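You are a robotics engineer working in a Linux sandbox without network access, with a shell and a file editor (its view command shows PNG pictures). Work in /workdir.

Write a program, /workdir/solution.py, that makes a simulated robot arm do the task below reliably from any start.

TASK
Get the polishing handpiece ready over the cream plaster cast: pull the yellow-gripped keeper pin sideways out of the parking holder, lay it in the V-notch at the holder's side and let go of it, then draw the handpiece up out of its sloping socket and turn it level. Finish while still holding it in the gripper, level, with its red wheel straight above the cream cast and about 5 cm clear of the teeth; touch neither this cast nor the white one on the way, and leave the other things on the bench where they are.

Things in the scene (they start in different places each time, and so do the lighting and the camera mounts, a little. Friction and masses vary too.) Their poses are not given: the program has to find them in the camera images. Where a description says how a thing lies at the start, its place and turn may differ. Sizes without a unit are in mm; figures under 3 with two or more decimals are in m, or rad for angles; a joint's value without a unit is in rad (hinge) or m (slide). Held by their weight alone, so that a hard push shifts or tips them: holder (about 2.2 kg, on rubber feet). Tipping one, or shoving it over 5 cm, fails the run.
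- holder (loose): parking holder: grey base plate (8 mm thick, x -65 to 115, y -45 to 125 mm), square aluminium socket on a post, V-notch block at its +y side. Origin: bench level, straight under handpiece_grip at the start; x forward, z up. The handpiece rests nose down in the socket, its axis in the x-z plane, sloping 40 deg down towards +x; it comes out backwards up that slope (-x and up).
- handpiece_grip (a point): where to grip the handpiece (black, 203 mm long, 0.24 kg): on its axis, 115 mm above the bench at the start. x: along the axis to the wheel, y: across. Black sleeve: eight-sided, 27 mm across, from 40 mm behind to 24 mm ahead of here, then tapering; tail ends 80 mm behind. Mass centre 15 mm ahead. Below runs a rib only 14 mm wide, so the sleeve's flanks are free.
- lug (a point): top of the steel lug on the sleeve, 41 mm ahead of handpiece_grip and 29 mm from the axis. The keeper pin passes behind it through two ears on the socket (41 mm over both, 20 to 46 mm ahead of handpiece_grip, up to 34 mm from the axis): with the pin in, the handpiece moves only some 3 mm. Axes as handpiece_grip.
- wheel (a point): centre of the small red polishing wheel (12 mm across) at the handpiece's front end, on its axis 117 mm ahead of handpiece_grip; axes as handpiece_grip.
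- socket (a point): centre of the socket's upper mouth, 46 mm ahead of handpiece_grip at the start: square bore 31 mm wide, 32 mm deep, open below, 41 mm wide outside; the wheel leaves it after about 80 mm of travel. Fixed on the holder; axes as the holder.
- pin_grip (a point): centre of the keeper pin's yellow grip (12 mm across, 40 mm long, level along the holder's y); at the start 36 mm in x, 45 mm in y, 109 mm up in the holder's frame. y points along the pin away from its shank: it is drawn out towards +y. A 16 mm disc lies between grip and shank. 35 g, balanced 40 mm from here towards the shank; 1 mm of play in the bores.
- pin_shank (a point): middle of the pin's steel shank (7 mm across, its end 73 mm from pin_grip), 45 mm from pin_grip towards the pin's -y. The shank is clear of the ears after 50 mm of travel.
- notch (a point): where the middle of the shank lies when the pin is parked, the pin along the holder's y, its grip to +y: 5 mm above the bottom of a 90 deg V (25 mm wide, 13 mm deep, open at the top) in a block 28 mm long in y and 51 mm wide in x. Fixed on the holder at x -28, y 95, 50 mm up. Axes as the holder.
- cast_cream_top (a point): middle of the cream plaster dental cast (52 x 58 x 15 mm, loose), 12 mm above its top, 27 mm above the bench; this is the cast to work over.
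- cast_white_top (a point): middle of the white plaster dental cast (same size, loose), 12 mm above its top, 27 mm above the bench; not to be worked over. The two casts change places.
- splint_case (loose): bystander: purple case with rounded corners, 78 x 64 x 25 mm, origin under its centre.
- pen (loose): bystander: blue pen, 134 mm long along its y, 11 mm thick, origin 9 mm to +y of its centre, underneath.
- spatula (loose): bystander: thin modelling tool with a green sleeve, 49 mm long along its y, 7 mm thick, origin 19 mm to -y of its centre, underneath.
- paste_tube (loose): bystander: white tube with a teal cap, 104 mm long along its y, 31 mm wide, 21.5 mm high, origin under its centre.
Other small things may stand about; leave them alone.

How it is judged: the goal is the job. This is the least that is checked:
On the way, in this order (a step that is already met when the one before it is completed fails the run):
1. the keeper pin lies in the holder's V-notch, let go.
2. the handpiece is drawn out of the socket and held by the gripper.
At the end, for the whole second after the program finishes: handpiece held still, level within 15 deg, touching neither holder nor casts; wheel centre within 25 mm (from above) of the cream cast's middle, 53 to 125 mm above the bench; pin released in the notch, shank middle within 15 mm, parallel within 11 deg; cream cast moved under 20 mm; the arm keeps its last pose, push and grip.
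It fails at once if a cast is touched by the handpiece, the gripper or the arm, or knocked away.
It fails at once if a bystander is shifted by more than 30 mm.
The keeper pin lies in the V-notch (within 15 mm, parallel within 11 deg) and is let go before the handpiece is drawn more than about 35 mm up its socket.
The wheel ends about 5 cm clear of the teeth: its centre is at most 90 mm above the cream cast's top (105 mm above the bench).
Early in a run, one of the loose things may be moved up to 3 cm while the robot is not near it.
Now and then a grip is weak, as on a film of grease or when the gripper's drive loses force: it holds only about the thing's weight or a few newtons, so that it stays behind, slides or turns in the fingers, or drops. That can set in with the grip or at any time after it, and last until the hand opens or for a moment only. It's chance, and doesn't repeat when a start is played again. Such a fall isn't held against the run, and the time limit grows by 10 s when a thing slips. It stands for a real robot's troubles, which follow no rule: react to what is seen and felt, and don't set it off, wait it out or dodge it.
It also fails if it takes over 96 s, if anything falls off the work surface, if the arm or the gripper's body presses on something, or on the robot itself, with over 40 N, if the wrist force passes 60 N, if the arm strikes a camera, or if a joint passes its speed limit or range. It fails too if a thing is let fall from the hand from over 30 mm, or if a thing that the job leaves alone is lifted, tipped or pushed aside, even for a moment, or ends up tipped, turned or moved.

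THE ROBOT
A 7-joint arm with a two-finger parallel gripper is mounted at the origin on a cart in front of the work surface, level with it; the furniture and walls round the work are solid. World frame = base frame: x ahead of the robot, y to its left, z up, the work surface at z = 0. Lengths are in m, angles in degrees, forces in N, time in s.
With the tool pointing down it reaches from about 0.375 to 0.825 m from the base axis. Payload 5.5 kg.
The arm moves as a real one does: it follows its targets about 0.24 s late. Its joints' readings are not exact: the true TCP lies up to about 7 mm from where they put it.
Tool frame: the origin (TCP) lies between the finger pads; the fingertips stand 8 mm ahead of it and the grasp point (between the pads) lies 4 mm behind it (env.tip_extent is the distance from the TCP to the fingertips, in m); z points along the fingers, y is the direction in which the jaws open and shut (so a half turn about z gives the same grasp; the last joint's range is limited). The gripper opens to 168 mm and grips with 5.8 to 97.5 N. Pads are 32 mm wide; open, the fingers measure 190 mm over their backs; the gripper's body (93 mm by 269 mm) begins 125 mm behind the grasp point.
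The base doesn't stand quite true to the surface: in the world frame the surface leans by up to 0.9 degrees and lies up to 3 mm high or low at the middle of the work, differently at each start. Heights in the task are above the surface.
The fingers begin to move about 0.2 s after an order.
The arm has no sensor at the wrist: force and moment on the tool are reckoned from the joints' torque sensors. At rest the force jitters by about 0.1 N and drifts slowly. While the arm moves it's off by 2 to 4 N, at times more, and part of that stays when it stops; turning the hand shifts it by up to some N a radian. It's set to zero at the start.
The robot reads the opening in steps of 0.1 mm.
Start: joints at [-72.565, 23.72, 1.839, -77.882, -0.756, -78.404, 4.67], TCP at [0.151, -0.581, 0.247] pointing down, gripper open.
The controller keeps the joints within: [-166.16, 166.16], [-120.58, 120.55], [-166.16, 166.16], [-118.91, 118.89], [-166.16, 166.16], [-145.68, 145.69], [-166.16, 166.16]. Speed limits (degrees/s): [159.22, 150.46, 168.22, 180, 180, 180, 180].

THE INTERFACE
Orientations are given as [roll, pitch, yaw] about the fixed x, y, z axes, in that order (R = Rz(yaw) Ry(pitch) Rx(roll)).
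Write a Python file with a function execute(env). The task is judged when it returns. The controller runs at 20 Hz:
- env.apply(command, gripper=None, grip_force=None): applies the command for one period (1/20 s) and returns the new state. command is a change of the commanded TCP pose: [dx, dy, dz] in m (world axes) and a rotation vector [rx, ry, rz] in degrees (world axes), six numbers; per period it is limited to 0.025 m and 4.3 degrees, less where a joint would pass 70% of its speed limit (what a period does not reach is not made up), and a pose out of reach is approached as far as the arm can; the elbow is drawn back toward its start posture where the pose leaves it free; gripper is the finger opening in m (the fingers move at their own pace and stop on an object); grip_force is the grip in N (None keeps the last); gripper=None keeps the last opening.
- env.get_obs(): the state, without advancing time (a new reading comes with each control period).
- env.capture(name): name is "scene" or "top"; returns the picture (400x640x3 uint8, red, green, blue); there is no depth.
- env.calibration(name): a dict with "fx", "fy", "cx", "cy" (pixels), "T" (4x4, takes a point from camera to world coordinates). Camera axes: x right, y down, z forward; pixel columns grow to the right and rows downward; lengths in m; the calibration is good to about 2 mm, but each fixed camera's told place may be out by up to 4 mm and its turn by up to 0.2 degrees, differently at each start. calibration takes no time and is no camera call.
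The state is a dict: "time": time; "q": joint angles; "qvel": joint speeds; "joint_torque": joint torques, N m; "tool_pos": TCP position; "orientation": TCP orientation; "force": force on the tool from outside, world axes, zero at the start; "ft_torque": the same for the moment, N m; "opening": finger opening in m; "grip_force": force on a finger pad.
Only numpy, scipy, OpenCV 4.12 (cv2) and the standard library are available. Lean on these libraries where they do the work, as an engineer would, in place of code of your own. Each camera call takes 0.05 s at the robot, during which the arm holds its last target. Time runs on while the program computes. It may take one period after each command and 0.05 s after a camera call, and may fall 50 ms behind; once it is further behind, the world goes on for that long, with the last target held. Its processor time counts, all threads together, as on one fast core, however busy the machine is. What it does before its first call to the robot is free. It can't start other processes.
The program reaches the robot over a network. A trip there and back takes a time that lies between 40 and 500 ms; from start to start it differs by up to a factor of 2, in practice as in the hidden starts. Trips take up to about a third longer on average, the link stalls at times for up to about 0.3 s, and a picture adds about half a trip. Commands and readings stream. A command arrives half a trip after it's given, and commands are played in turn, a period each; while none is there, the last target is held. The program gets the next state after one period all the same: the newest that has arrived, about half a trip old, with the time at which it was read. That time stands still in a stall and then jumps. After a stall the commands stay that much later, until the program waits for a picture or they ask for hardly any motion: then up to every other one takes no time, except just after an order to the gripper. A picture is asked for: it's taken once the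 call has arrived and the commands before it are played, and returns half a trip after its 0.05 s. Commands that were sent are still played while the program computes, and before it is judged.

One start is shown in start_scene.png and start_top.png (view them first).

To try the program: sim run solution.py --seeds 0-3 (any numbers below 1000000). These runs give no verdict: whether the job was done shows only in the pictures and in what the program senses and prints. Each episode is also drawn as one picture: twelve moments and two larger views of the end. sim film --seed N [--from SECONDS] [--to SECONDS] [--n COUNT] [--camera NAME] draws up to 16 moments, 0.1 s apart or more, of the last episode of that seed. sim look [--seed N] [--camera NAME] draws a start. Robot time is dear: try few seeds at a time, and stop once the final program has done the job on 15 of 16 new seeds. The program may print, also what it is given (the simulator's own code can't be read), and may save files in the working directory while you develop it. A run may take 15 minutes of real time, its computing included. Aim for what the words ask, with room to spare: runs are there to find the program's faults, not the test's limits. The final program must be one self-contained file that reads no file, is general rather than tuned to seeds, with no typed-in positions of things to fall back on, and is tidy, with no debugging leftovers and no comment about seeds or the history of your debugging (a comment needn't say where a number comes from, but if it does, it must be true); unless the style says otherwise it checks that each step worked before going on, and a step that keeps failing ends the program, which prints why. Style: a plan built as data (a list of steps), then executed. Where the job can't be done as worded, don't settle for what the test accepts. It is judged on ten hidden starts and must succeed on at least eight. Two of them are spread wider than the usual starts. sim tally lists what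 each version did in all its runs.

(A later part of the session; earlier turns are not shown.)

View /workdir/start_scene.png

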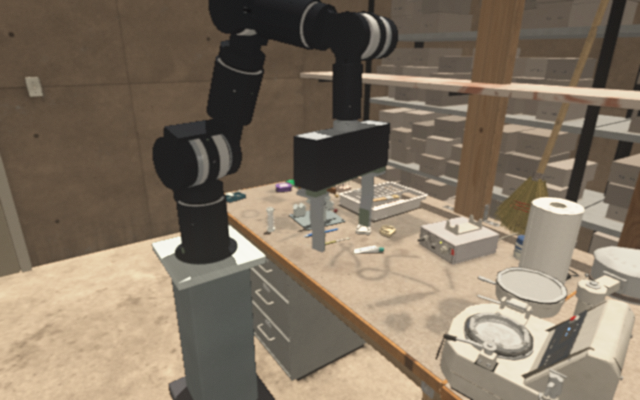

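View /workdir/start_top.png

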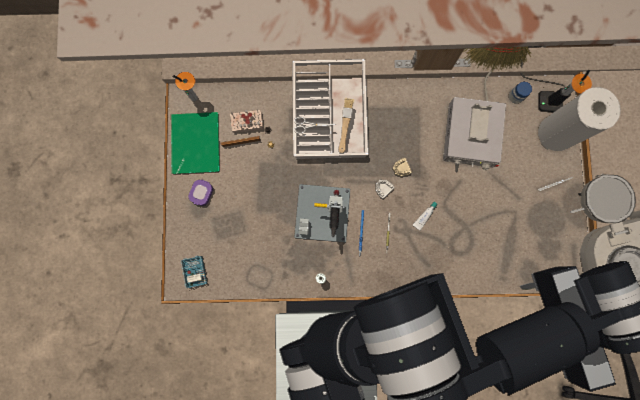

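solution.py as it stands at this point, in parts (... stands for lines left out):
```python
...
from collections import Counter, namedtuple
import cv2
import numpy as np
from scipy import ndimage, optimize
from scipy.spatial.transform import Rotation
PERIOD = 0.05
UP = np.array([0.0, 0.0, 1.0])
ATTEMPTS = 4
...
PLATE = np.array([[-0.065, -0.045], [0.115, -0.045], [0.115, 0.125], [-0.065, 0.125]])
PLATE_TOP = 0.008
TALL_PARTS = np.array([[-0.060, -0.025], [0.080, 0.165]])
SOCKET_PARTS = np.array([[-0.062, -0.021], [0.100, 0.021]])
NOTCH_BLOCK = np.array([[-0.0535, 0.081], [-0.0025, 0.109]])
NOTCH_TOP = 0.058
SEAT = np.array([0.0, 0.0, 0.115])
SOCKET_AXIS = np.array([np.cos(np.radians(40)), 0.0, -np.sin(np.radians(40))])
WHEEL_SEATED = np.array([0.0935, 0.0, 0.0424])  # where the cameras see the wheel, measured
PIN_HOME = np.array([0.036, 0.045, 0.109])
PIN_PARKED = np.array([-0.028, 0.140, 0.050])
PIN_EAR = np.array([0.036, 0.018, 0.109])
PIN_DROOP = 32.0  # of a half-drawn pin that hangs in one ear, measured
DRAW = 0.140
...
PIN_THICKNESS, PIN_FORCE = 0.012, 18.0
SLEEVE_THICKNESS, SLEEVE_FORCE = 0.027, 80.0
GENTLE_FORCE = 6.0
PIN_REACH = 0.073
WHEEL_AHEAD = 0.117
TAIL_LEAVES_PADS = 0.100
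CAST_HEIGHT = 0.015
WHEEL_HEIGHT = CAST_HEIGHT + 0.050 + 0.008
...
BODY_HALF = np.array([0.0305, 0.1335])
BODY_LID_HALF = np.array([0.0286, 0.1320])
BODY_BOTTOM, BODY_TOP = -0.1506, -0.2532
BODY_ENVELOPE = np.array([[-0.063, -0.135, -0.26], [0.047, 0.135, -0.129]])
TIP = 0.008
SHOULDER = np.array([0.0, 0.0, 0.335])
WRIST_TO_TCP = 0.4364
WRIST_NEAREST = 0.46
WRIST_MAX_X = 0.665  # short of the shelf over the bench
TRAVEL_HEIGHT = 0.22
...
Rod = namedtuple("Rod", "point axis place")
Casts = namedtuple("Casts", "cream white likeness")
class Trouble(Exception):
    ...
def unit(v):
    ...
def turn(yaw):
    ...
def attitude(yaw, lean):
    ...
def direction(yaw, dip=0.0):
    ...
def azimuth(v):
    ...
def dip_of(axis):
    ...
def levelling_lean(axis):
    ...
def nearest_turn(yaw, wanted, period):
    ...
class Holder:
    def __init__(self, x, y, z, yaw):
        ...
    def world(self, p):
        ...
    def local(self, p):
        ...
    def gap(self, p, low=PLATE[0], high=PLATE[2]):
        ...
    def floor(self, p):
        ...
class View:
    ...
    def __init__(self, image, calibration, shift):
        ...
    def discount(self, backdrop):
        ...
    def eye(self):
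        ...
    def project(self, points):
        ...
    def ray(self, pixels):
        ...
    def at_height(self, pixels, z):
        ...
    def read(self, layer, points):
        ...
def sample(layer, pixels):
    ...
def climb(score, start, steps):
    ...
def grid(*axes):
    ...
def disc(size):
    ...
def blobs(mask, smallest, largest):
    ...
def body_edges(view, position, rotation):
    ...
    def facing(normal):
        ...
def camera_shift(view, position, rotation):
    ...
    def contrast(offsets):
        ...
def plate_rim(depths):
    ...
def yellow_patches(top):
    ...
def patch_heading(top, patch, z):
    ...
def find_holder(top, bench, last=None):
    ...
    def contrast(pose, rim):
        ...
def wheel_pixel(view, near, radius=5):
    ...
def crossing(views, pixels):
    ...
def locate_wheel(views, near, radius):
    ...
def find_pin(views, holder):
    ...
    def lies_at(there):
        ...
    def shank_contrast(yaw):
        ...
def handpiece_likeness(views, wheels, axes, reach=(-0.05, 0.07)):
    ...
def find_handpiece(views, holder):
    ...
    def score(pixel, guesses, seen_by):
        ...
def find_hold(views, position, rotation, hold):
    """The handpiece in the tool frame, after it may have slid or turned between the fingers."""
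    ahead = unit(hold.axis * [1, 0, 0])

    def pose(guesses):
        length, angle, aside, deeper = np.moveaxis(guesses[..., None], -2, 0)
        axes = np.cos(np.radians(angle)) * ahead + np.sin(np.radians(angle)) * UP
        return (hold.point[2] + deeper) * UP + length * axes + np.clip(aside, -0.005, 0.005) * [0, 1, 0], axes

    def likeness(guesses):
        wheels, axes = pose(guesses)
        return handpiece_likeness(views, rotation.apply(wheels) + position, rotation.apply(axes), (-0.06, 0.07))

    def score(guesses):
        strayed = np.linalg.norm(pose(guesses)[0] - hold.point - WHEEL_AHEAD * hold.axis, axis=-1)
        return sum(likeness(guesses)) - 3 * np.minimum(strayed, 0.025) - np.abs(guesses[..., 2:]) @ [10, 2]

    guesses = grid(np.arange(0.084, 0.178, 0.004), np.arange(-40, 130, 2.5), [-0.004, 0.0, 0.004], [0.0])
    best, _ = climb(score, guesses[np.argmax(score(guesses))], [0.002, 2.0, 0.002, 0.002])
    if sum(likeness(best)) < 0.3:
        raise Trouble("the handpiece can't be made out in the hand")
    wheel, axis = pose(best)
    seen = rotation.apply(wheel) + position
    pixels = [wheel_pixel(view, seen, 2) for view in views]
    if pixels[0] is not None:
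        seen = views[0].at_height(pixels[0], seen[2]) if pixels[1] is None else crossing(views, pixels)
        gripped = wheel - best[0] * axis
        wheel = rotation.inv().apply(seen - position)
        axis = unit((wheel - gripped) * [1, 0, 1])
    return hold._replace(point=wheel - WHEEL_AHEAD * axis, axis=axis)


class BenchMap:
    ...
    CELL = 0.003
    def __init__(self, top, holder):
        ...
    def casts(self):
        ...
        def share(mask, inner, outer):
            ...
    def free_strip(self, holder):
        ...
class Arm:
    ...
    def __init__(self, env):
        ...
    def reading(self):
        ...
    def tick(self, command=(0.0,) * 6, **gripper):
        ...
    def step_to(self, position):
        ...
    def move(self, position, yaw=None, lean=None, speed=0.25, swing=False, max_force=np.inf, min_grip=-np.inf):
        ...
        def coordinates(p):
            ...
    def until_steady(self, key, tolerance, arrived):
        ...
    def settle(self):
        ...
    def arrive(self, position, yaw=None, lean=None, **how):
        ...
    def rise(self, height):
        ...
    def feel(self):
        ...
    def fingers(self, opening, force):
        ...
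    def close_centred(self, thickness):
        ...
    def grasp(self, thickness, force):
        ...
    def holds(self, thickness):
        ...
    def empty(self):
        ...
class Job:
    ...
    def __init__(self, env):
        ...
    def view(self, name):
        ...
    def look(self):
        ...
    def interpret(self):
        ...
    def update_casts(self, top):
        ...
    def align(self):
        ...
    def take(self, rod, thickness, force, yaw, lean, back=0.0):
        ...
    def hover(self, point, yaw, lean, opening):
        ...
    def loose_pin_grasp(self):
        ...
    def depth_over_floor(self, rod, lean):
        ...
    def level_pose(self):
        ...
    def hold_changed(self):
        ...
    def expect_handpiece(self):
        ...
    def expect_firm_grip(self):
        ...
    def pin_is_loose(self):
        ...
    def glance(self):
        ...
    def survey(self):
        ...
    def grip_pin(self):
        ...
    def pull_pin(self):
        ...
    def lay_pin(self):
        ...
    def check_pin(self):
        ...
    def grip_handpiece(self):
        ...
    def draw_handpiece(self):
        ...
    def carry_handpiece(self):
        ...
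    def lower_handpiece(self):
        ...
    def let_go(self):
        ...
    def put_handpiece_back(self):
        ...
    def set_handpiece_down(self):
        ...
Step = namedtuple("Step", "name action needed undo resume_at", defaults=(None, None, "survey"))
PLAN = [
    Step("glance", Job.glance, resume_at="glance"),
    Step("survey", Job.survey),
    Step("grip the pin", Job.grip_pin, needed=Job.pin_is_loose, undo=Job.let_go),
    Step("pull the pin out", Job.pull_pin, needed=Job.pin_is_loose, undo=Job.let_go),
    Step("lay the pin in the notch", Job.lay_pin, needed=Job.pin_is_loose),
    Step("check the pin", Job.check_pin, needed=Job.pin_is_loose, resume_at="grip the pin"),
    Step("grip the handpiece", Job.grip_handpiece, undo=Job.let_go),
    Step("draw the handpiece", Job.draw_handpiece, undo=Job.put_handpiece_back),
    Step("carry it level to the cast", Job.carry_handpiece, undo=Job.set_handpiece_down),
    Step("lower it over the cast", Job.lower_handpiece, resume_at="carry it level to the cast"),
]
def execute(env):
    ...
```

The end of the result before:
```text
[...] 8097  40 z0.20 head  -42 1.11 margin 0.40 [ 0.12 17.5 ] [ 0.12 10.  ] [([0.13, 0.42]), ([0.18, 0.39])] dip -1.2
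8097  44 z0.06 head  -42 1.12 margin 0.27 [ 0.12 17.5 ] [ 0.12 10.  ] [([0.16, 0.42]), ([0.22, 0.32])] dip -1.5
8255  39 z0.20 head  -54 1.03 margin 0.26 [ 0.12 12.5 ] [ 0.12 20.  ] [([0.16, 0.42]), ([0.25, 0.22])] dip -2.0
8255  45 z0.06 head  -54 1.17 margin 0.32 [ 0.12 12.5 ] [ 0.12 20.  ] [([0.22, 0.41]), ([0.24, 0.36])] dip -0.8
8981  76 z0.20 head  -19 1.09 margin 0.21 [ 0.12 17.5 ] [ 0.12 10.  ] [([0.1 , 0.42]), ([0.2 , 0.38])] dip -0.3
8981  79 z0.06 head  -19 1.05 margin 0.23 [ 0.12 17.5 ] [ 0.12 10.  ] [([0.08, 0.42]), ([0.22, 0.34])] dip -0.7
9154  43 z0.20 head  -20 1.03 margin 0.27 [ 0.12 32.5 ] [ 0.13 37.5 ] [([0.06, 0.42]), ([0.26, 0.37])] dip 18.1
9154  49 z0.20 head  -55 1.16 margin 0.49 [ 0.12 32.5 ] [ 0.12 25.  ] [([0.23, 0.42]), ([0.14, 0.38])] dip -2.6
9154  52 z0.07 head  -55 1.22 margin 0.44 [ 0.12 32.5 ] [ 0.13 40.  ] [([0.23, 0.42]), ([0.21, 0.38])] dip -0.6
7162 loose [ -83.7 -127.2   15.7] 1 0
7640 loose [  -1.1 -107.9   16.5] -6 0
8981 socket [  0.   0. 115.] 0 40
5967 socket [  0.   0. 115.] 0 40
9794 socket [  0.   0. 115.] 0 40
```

```bash
cd /workdir; python3 - <<'E'
s=open('solution.py').read()
def rep(a,b):
    global s
    assert s.count(a)==1,(s.count(a),a); s=s.replace(a,b)
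rep('''    ahead = unit(hold.axis * [1, 0, 0])
''','''    ahead = unit(hold.axis * [1, 0, 0])
    pivot = (hold.point - hold.axis * (hold.point @ hold.axis)) * [1, 0, 1]
''')
rep("return (hold.point[2] + deeper) * UP + length","return pivot + deeper * UP + length")
open('solution.py','w').write(s)
E
python3 t11.py | awk '{print $1,$NF}' | tr '\n' ' '; echo; awk 'length>120{print FILENAME": "FNR}' solution.py; sim run solution.py --seeds 200-207 | grep -v 'done$'
```

```text
0180 -2.4 0180 -2.3 1131 -1.3 1131 -2.0 2326 -2.2 2326 -3.2 4402 -0.9 4402 -1.7 4515 -1.2 4515 2.0 4640 -1.4 4640 -1.6 5070 -2.8 5070 -2.1 5100 -2.6 5100 -0.4 5391 -1.3 5391 -2.0 5967 -1.6 5967 -1.5 7065 -0.9 7065 -1.8 7162 10.8 7162 3.9 7162 3.2 7640 32.1 7640 45.3 7640 -0.9 7640 -0.2 8097 -1.5 8097 -1.5 8255 -2.1 8255 -1.9 8981 -0.1 8981 -1.5 9154 17.9 9154 -2.3 9154 -0.7 
seed 200: ran (49.0 s)
  peaks (forces smoothed over 0.04 s; joint_speed as a share of its limit): {'wrist_N': 9.32, 'joint_speed': 0.27}
  printed:
    the wheel is seen 1 mm off the cast's middle, 74 mm above the bench, tilted 3 deg
seed 201: ran (46.11 s)
  peaks (forces smoothed over 0.04 s; joint_speed as a share of its limit): {'wrist_N': 5.33, 'joint_speed': 0.43}
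  printed:
    the wheel is seen 1 mm off the cast's middle, 72 mm above the bench, tilted 1 deg
seed 202: ran (46.41 s, 0.06 s of it while the program computed)
  peaks (forces smoothed over 0.04 s; joint_speed as a share of its limit): {'wrist_N': 5.24, 'joint_speed': 0.5}
  printed:
    the wheel is seen 1 mm off the cast's middle, 72 mm above the bench, tilted 1 deg
seed 203: ran (47.99 s, 0.05 s of it while the program computed)
  peaks (forces smoothed over 0.04 s; joint_speed as a share of its limit): {'wrist_N': 10.29, 'joint_speed': 0.69}
  printed:
    the wheel is seen 1 mm off the cast's middle, 74 mm above the bench, tilted 2 deg
seed 204: ran (48.47 s)
  peaks (forces smoothed over 0.04 s; joint_speed as a share of its limit): {'wrist_N': 7.41, 'joint_speed': 0.32}
  printed:
    the wheel is seen 2 mm off the cast's middle, 72 mm above the bench, tilted 1 deg
seed 205: ran (53.45 s)
  peaks (forces smoothed over 0.04 s; joint_speed as a share of its limit): {'wrist_N': 9.77, 'joint_speed': 0.7}
  printed:
     34.8 s  the grip is weak: gripping afresh
    the wheel is seen 1 mm off the cast's middle, 73 mm above the bench, tilted 2 deg
seed 206: ran (48.63 s, 0.05 s of it while the program computed)
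  peaks (forces smoothed over 0.04 s; joint_speed as a share of its limit): {'wrist_N': 6.12, 'joint_speed': 0.33}
  printed:
     33.7 s  the grip is weak: gripping afresh
    the wheel is seen 0 mm off the cast's middle, 70 mm above the bench, tilted 1 deg
seed 207: ran (44.88 s, 0.05 s of it while the program computed)
  peaks (forces smoothed over 0.04 s; joint_speed as a share of its limit): {'wrist_N': 9.93, 'joint_speed': 0.38}
  printed:
    the wheel is seen 1 mm off the cast's middle, 74 mm above the bench, tilted 3 deg
seed 200 drawn, picture: /workdir/pics/film_65_200.png
seed 201 drawn, picture: /workdir/pics/film_65_201.png
seed 202 drawn, picture: /workdir/pics/film_65_202.png
seed 203 drawn, picture: /workdir/pics/film_65_203.png
seed 204 drawn, picture: /workdir/pics/film_65_204.png
seed 205 drawn, picture: /workdir/pics/film_65_205.png
seed 206 drawn, picture: /workdir/pics/film_65_206.png
seed 207 drawn, picture: /workdir/pics/film_65_207.png
8 run
```

```bash
cd /workdir; sim run solution.py --seeds 208-215 | grep -v 'done$\|drawn'; cat > ends.py <<'E'
import cv2,glob,os
ims=[]
for s in range(200,216):
    im=cv2.imread(max(glob.glob('pics/film_*_%d.png'%s),key=os.path.getmtime)); x=cv2.resize(im[675+130:675+310,160:520],None,fx=1.35,fy=1.35,interpolation=cv2.INTER_CUBIC); y=cv2.resize(im[675+170:675+320,600+190:600+490],(486,243),interpolation=cv2.INTER_CUBIC)
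    x=cv2.vconcat([x,y]); cv2.putText(x,str(s),(4,20),0,.7,(0,255,255),2); ims.append(x)
cv2.imwrite('v.png',cv2.vconcat([cv2.hconcat(ims[i:i+4]) for i in range(0,16,4)]))
E
python3 ends.py
```

View /workdir/v.png

```text
seed 208: ran (47.79 s, 0.05 s of it while the program computed)
  peaks (forces smoothed over 0.04 s; joint_speed as a share of its limit): {'wrist_N': 5.22, 'joint_speed': 0.4}
  printed:
    the wheel is seen 1 mm off the cast's middle, 71 mm above the bench, tilted 1 deg
seed 209: ran (44.99 s, 0.05 s of it while the program computed)
  peaks (forces smoothed over 0.04 s; joint_speed as a share of its limit): {'wrist_N': 5.6, 'joint_speed': 0.29}
  printed:
    the wheel is seen 1 mm off the cast's middle, 70 mm above the bench, tilted 0 deg
seed 210: ran (46.34 s, 0.06 s of it while the program computed)
  peaks (forces smoothed over 0.04 s; joint_speed as a share of its limit): {'wrist_N': 5.15, 'joint_speed': 0.67}
  printed:
    the wheel is seen 2 mm off the cast's middle, 70 mm above the bench, tilted 2 deg
seed 211: ran (45.01 s, 0.07 s of it while the program computed)
  peaks (forces smoothed over 0.04 s; joint_speed as a share of its limit): {'wrist_N': 5.36, 'joint_speed': 0.55}
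  printed:
    the wheel is seen 1 mm off the cast's middle, 72 mm above the bench, tilted 0 deg
seed 212: ran (45.63 s, 0.06 s of it while the program computed)
  peaks (forces smoothed over 0.04 s; joint_speed as a share of its limit): {'wrist_N': 6.01, 'joint_speed': 0.54}
  printed:
    the wheel is seen 2 mm off the cast's middle, 72 mm above the bench, tilted 2 deg
seed 213: ran (46.4 s)
  peaks (forces smoothed over 0.04 s; joint_speed as a share of its limit): {'wrist_N': 10.57, 'joint_speed': 0.35}
  printed:
    the wheel is seen 1 mm off the cast's middle, 73 mm above the bench, tilted 3 deg
seed 214: ran (48.85 s)
  peaks (forces smoothed over 0.04 s; joint_speed as a share of its limit): {'wrist_N': 6.77, 'joint_speed': 0.59}
  printed:
    the wheel is seen 1 mm off the cast's middle, 72 mm above the bench, tilted 2 deg
seed 215: ran (51.52 s)
  peaks (forces smoothed over 0.04 s; joint_speed as a share of its limit): {'wrist_N': 5.1, 'joint_speed': 0.46}
  printed:
     35.1 s  the grip is weak: gripping afresh
    the wheel is seen 0 mm off the cast's middle, 72 mm above the bench, tilted 0 deg
8 run
```

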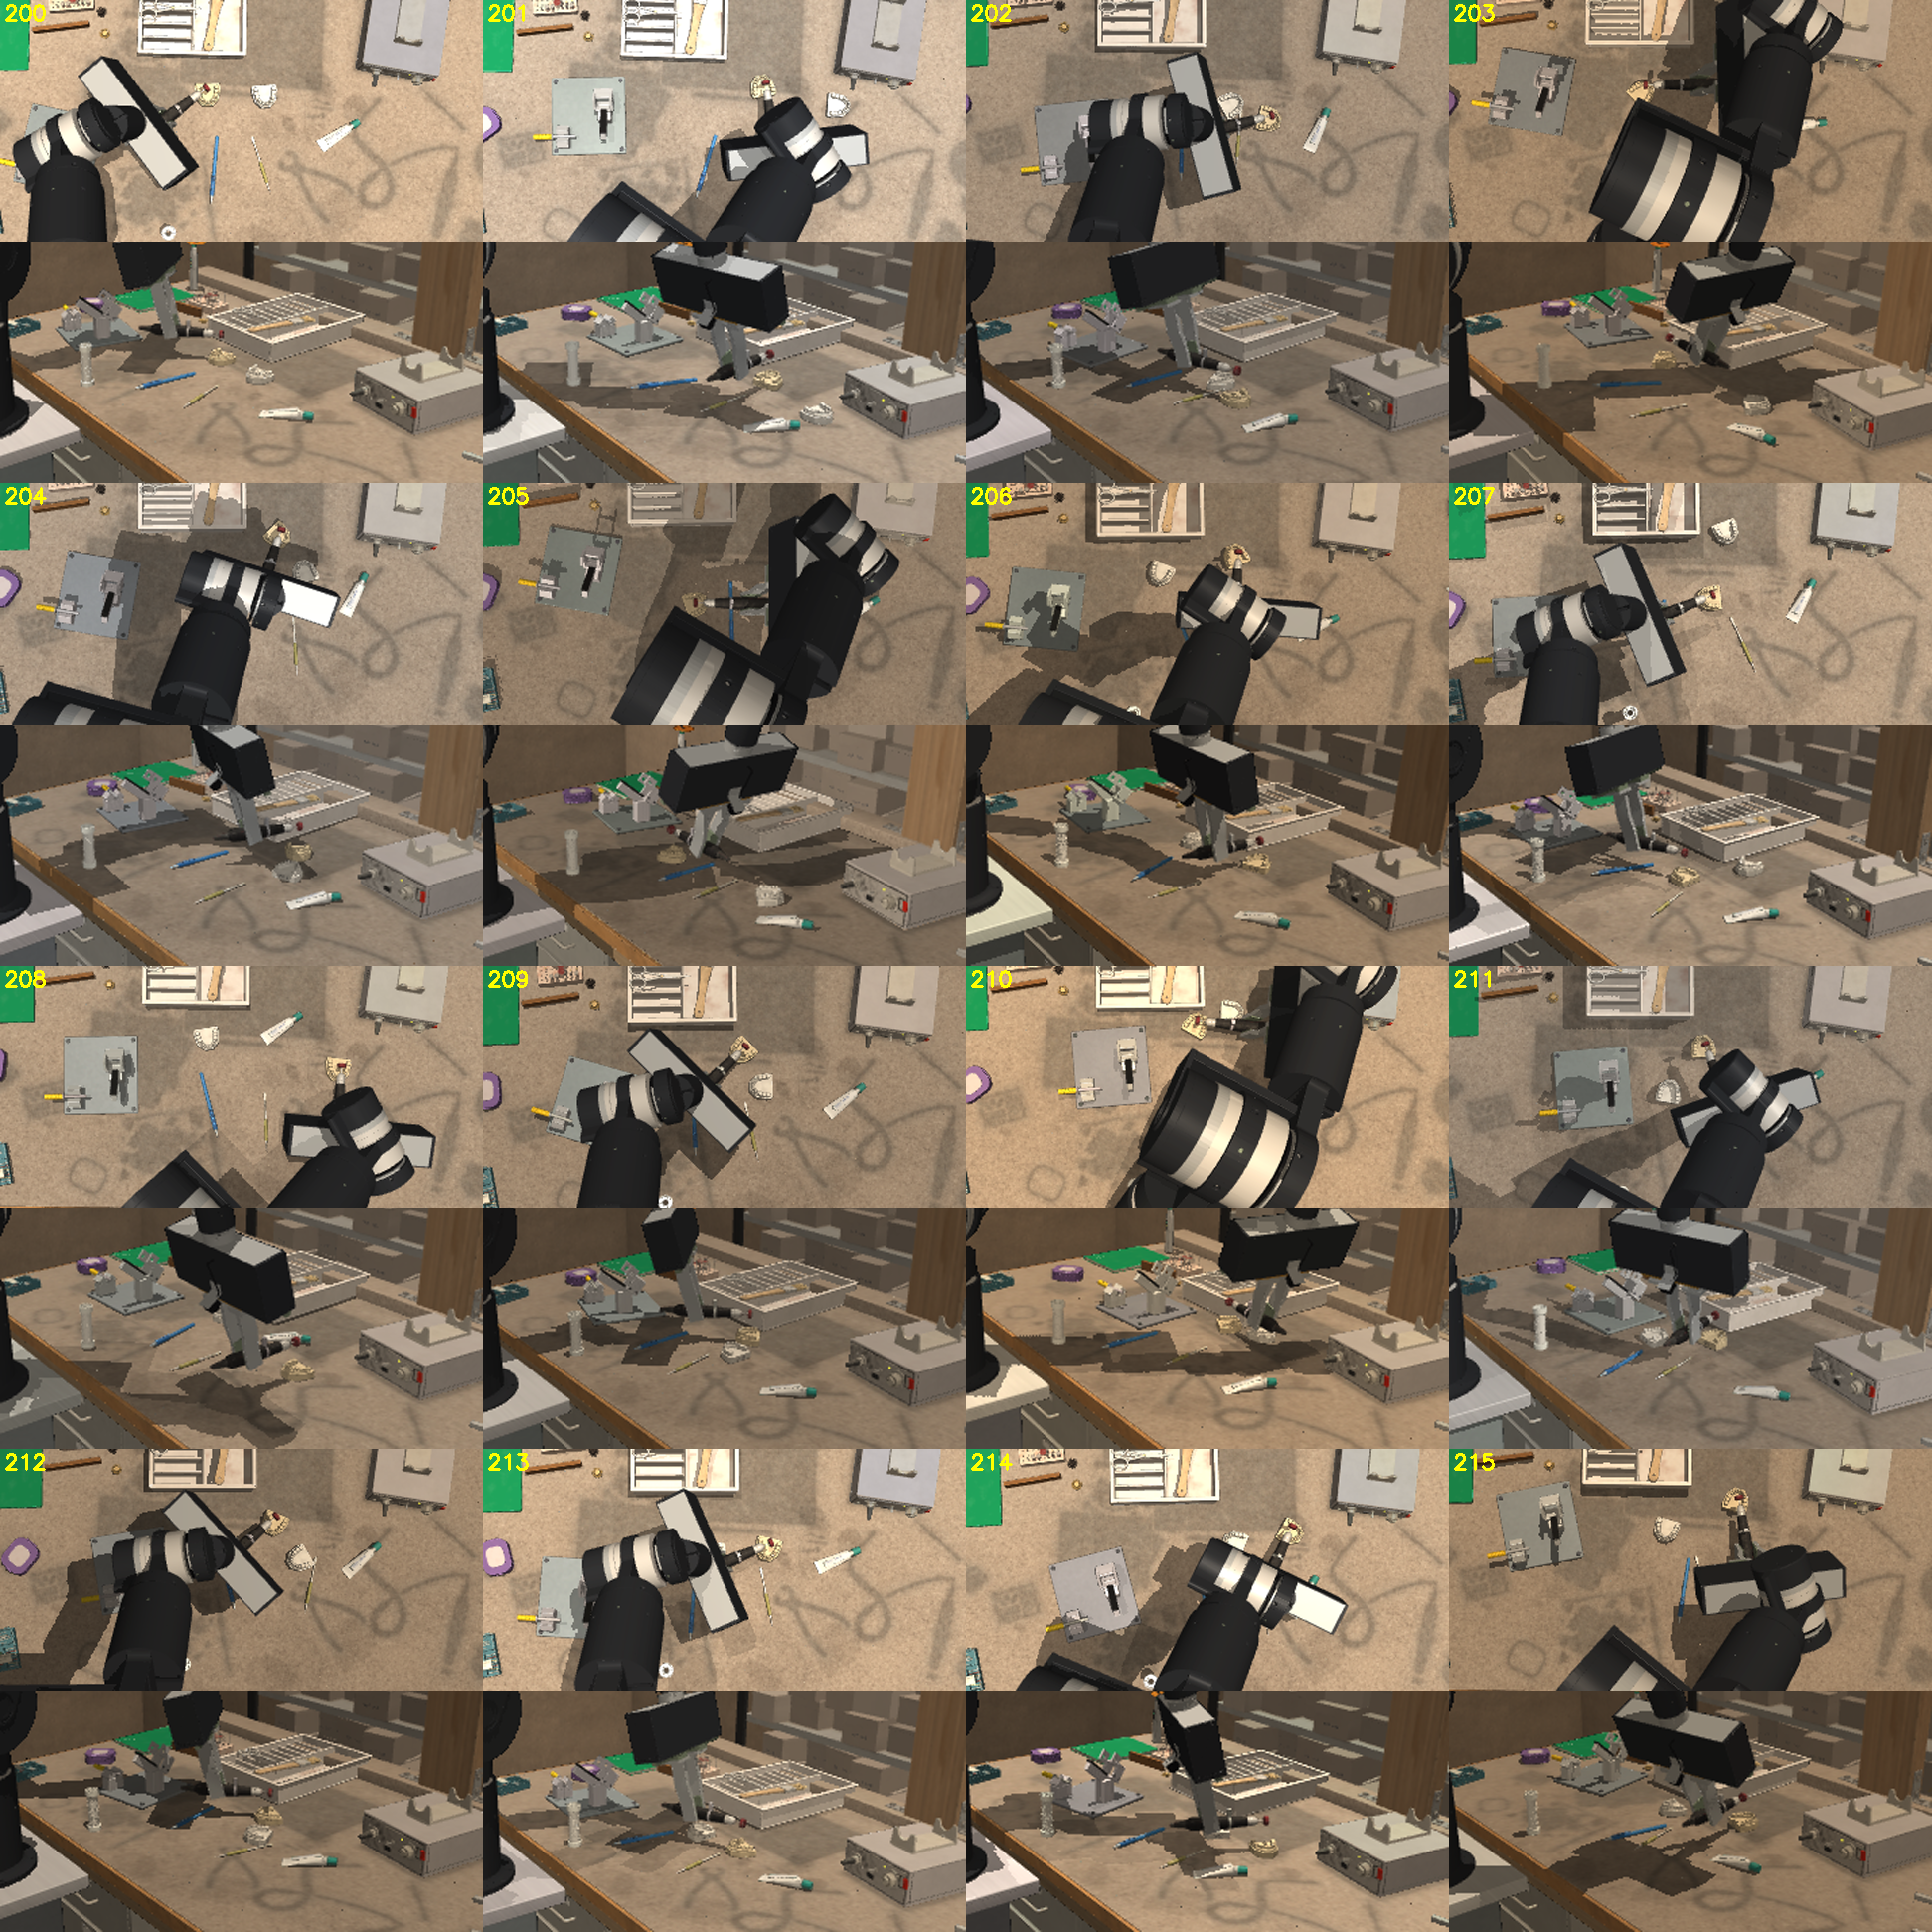

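```bash
cd /workdir; python3 - <<'E'
import re
s=open('solution.py').read()
names=set(re.findall(r'def (\w+)',s))|set(re.findall(r'\b[A-Z][A-Z_]{2,}\b',s))
print('unused:',[n for n in names if len(re.findall(r'\b%s\b'%n,s))<2]); print(re.findall(r'.*(?:seed|open\(|pickle).*',s), len(s.splitlines()))
E
sed -n 1,60p solution.py; tail -42 solution.py; sim tally | tail -30
```

```text
unused: ['MORPH_ELLIPSE', 'ZYX', 'MORPH_BLACKHAT', 'TCP', 'INTER_LINEAR', 'execute']
[] 981
"""Park the keeper pin, draw the polishing handpiece and hold it level over the cream cast.

The job is the list PLAN at the end of the file. Every step checks its result; one that fails is
undone and the plan resumes at an earlier step, so that a thing that slipped is found and taken again.

Positions are in metres and in the frame of the arm's own readings: each camera is shifted until it
sees the gripper's body where the joints put it, which cancels most of the error of both.
Angles are in degrees.
"""
from collections import Counter, namedtuple

import cv2
import numpy as np
from scipy import ndimage, optimize
from scipy.spatial.transform import Rotation

PERIOD = 0.05
UP = np.array([0.0, 0.0, 1.0])
ATTEMPTS = 4

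# The holder, in its own frame.
PLATE = np.array([[-0.065, -0.045], [0.115, -0.045], [0.115, 0.125], [-0.065, 0.125]])
PLATE_TOP = 0.008
TALL_PARTS = np.array([[-0.060, -0.025], [0.080, 0.165]])
SOCKET_PARTS = np.array([[-0.062, -0.021], [0.100, 0.021]])
NOTCH_BLOCK = np.array([[-0.0535, 0.081], [-0.0025, 0.109]])
NOTCH_TOP = 0.058
SEAT = np.array([0.0, 0.0, 0.115])
SOCKET_AXIS = np.array([np.cos(np.radians(40)), 0.0, -np.sin(np.radians(40))])
WHEEL_SEATED = np.array([0.0935, 0.0, 0.0424])  # where the cameras see the wheel, measured
PIN_HOME = np.array([0.036, 0.045, 0.109])
PIN_PARKED = np.array([-0.028, 0.140, 0.050])
PIN_EAR = np.array([0.036, 0.018, 0.109])
PIN_DROOP = 32.0  # of a half-drawn pin that hangs in one ear, measured
DRAW = 0.140

# The things, and how they are gripped.
PIN_THICKNESS, PIN_FORCE = 0.012, 18.0
SLEEVE_THICKNESS, SLEEVE_FORCE = 0.027, 80.0
GENTLE_FORCE = 6.0
PIN_REACH = 0.073
WHEEL_AHEAD = 0.117
TAIL_LEAVES_PADS = 0.100
CAST_HEIGHT = 0.015
WHEEL_HEIGHT = CAST_HEIGHT + 0.050 + 0.008

# The robot: the gripper's black body in the tool frame, and the room that the wrist has.
BODY_HALF = np.array([0.0305, 0.1335])
BODY_LID_HALF = np.array([0.0286, 0.1320])
BODY_BOTTOM, BODY_TOP = -0.1506, -0.2532
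BODY_ENVELOPE = np.array([[-0.063, -0.135, -0.26], [0.047, 0.135, -0.129]])
TIP = 0.008
SHOULDER = np.array([0.0, 0.0, 0.335])
WRIST_TO_TCP = 0.4364
WRIST_NEAREST = 0.46
WRIST_MAX_X = 0.665  # short of the shelf over the bench
TRAVEL_HEIGHT = 0.22

# A rod is the pin or the handpiece: its gripping point, its direction, and what it rests in.
Rod = namedtuple("Rod", "point axis place")

Step = namedtuple("Step", "name action needed undo resume_at", defaults=(None, None, "survey"))

PLAN = [
    Step("glance", Job.glance, resume_at="glance"),
    Step("survey", Job.survey),
    Step("grip the pin", Job.grip_pin, needed=Job.pin_is_loose, undo=Job.let_go),
    Step("pull the pin out", Job.pull_pin, needed=Job.pin_is_loose, undo=Job.let_go),
    Step("lay the pin in the notch", Job.lay_pin, needed=Job.pin_is_loose),
    Step("check the pin", Job.check_pin, needed=Job.pin_is_loose, resume_at="grip the pin"),
    Step("grip the handpiece", Job.grip_handpiece, undo=Job.let_go),
    Step("draw the handpiece", Job.draw_handpiece, undo=Job.put_handpiece_back),
    Step("carry it level to the cast", Job.carry_handpiece, undo=Job.set_handpiece_down),
    Step("lower it over the cast", Job.lower_handpiece, resume_at="carry it level to the cast"),
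]


def execute(env):
    job = Job(env)
    names = [step.name for step in PLAN]
    failures = Counter()
    index = 0
    while index < len(PLAN):
        step = PLAN[index]
        try:
            if step.needed is None or step.needed(job):
                step.action(job)
                print(f"{job.arm.state['time']:5.1f} s  {step.name}: done")
            index += 1
        except Trouble as trouble:
            print(f"{job.arm.state['time']:5.1f} s  {step.name}: {trouble}")
            failures[step.name] += 1
            if failures[step.name] >= ATTEMPTS:
                print(f"giving up: '{step.name}' failed {ATTEMPTS} times")
                return
            try:
                if step.undo:
                    step.undo(job)
            except Trouble as worse:
                print(f"giving up: can't back out of '{step.name}': {worse}")
                return
            index = names.index(step.resume_at)
versions 1-2: 14 runs
version 3, e1.py: 2 runs, on seeds 0-1; peak wrist force 2 N, highest fall 0 mm, largest shift of a thing to be left alone 0 mm
version 4, dev.py: 2 runs, on seeds 0-1; peak wrist force 10 N, highest fall 0 mm, largest shift of a thing to be left alone 0 mm
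version 5, e2.py: 3 runs, on seeds 2-4; peak wrist force 20 N, highest fall 0 mm, largest shift of a thing to be left alone 0 mm
version 6, dev.py: 4 runs, on seeds 2-5; peak wrist force 11 N, highest fall 0 mm, largest shift of a thing to be left alone 0 mm
version 7, dev.py: 4 runs, on seeds 5-8; peak wrist force 60 N, highest fall 0 mm, largest shift of a thing to be left alone 0 mm
version 8, dev.py: 2 runs, on seeds 8-9; peak wrist force 35 N, highest fall 4 mm, largest shift of a thing to be left alone 0 mm
version 9, dev.py: 4 runs, on seeds 10-13; peak wrist force 11 N, highest fall 86 mm, largest shift of a thing to be left alone 0 mm
version 10, dev.py: 4 runs, on seeds 10-13; peak wrist force 9 N, highest fall 5 mm, largest shift of a thing to be left alone 0 mm
version 11, dev.py: 8 runs, on seeds 20-27; peak wrist force 11 N, highest fall 0 mm, largest shift of a thing to be left alone 0 mm
version 12, solution.py: 8 runs, on seeds 100-107; peak wrist force 10 N, highest fall 5 mm, largest shift of a thing to be left alone 0 mm
version 13, dev.py: 2 runs, on seeds 100-101; peak wrist force 10 N, highest fall 0 mm, largest shift of a thing to be left alone 0 mm
version 14, solution.py as it stands: 16 runs, on seeds 200-215; peak wrist force 11 N, highest fall 0 mm, largest shift of a thing to be left alone 0 mm
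```

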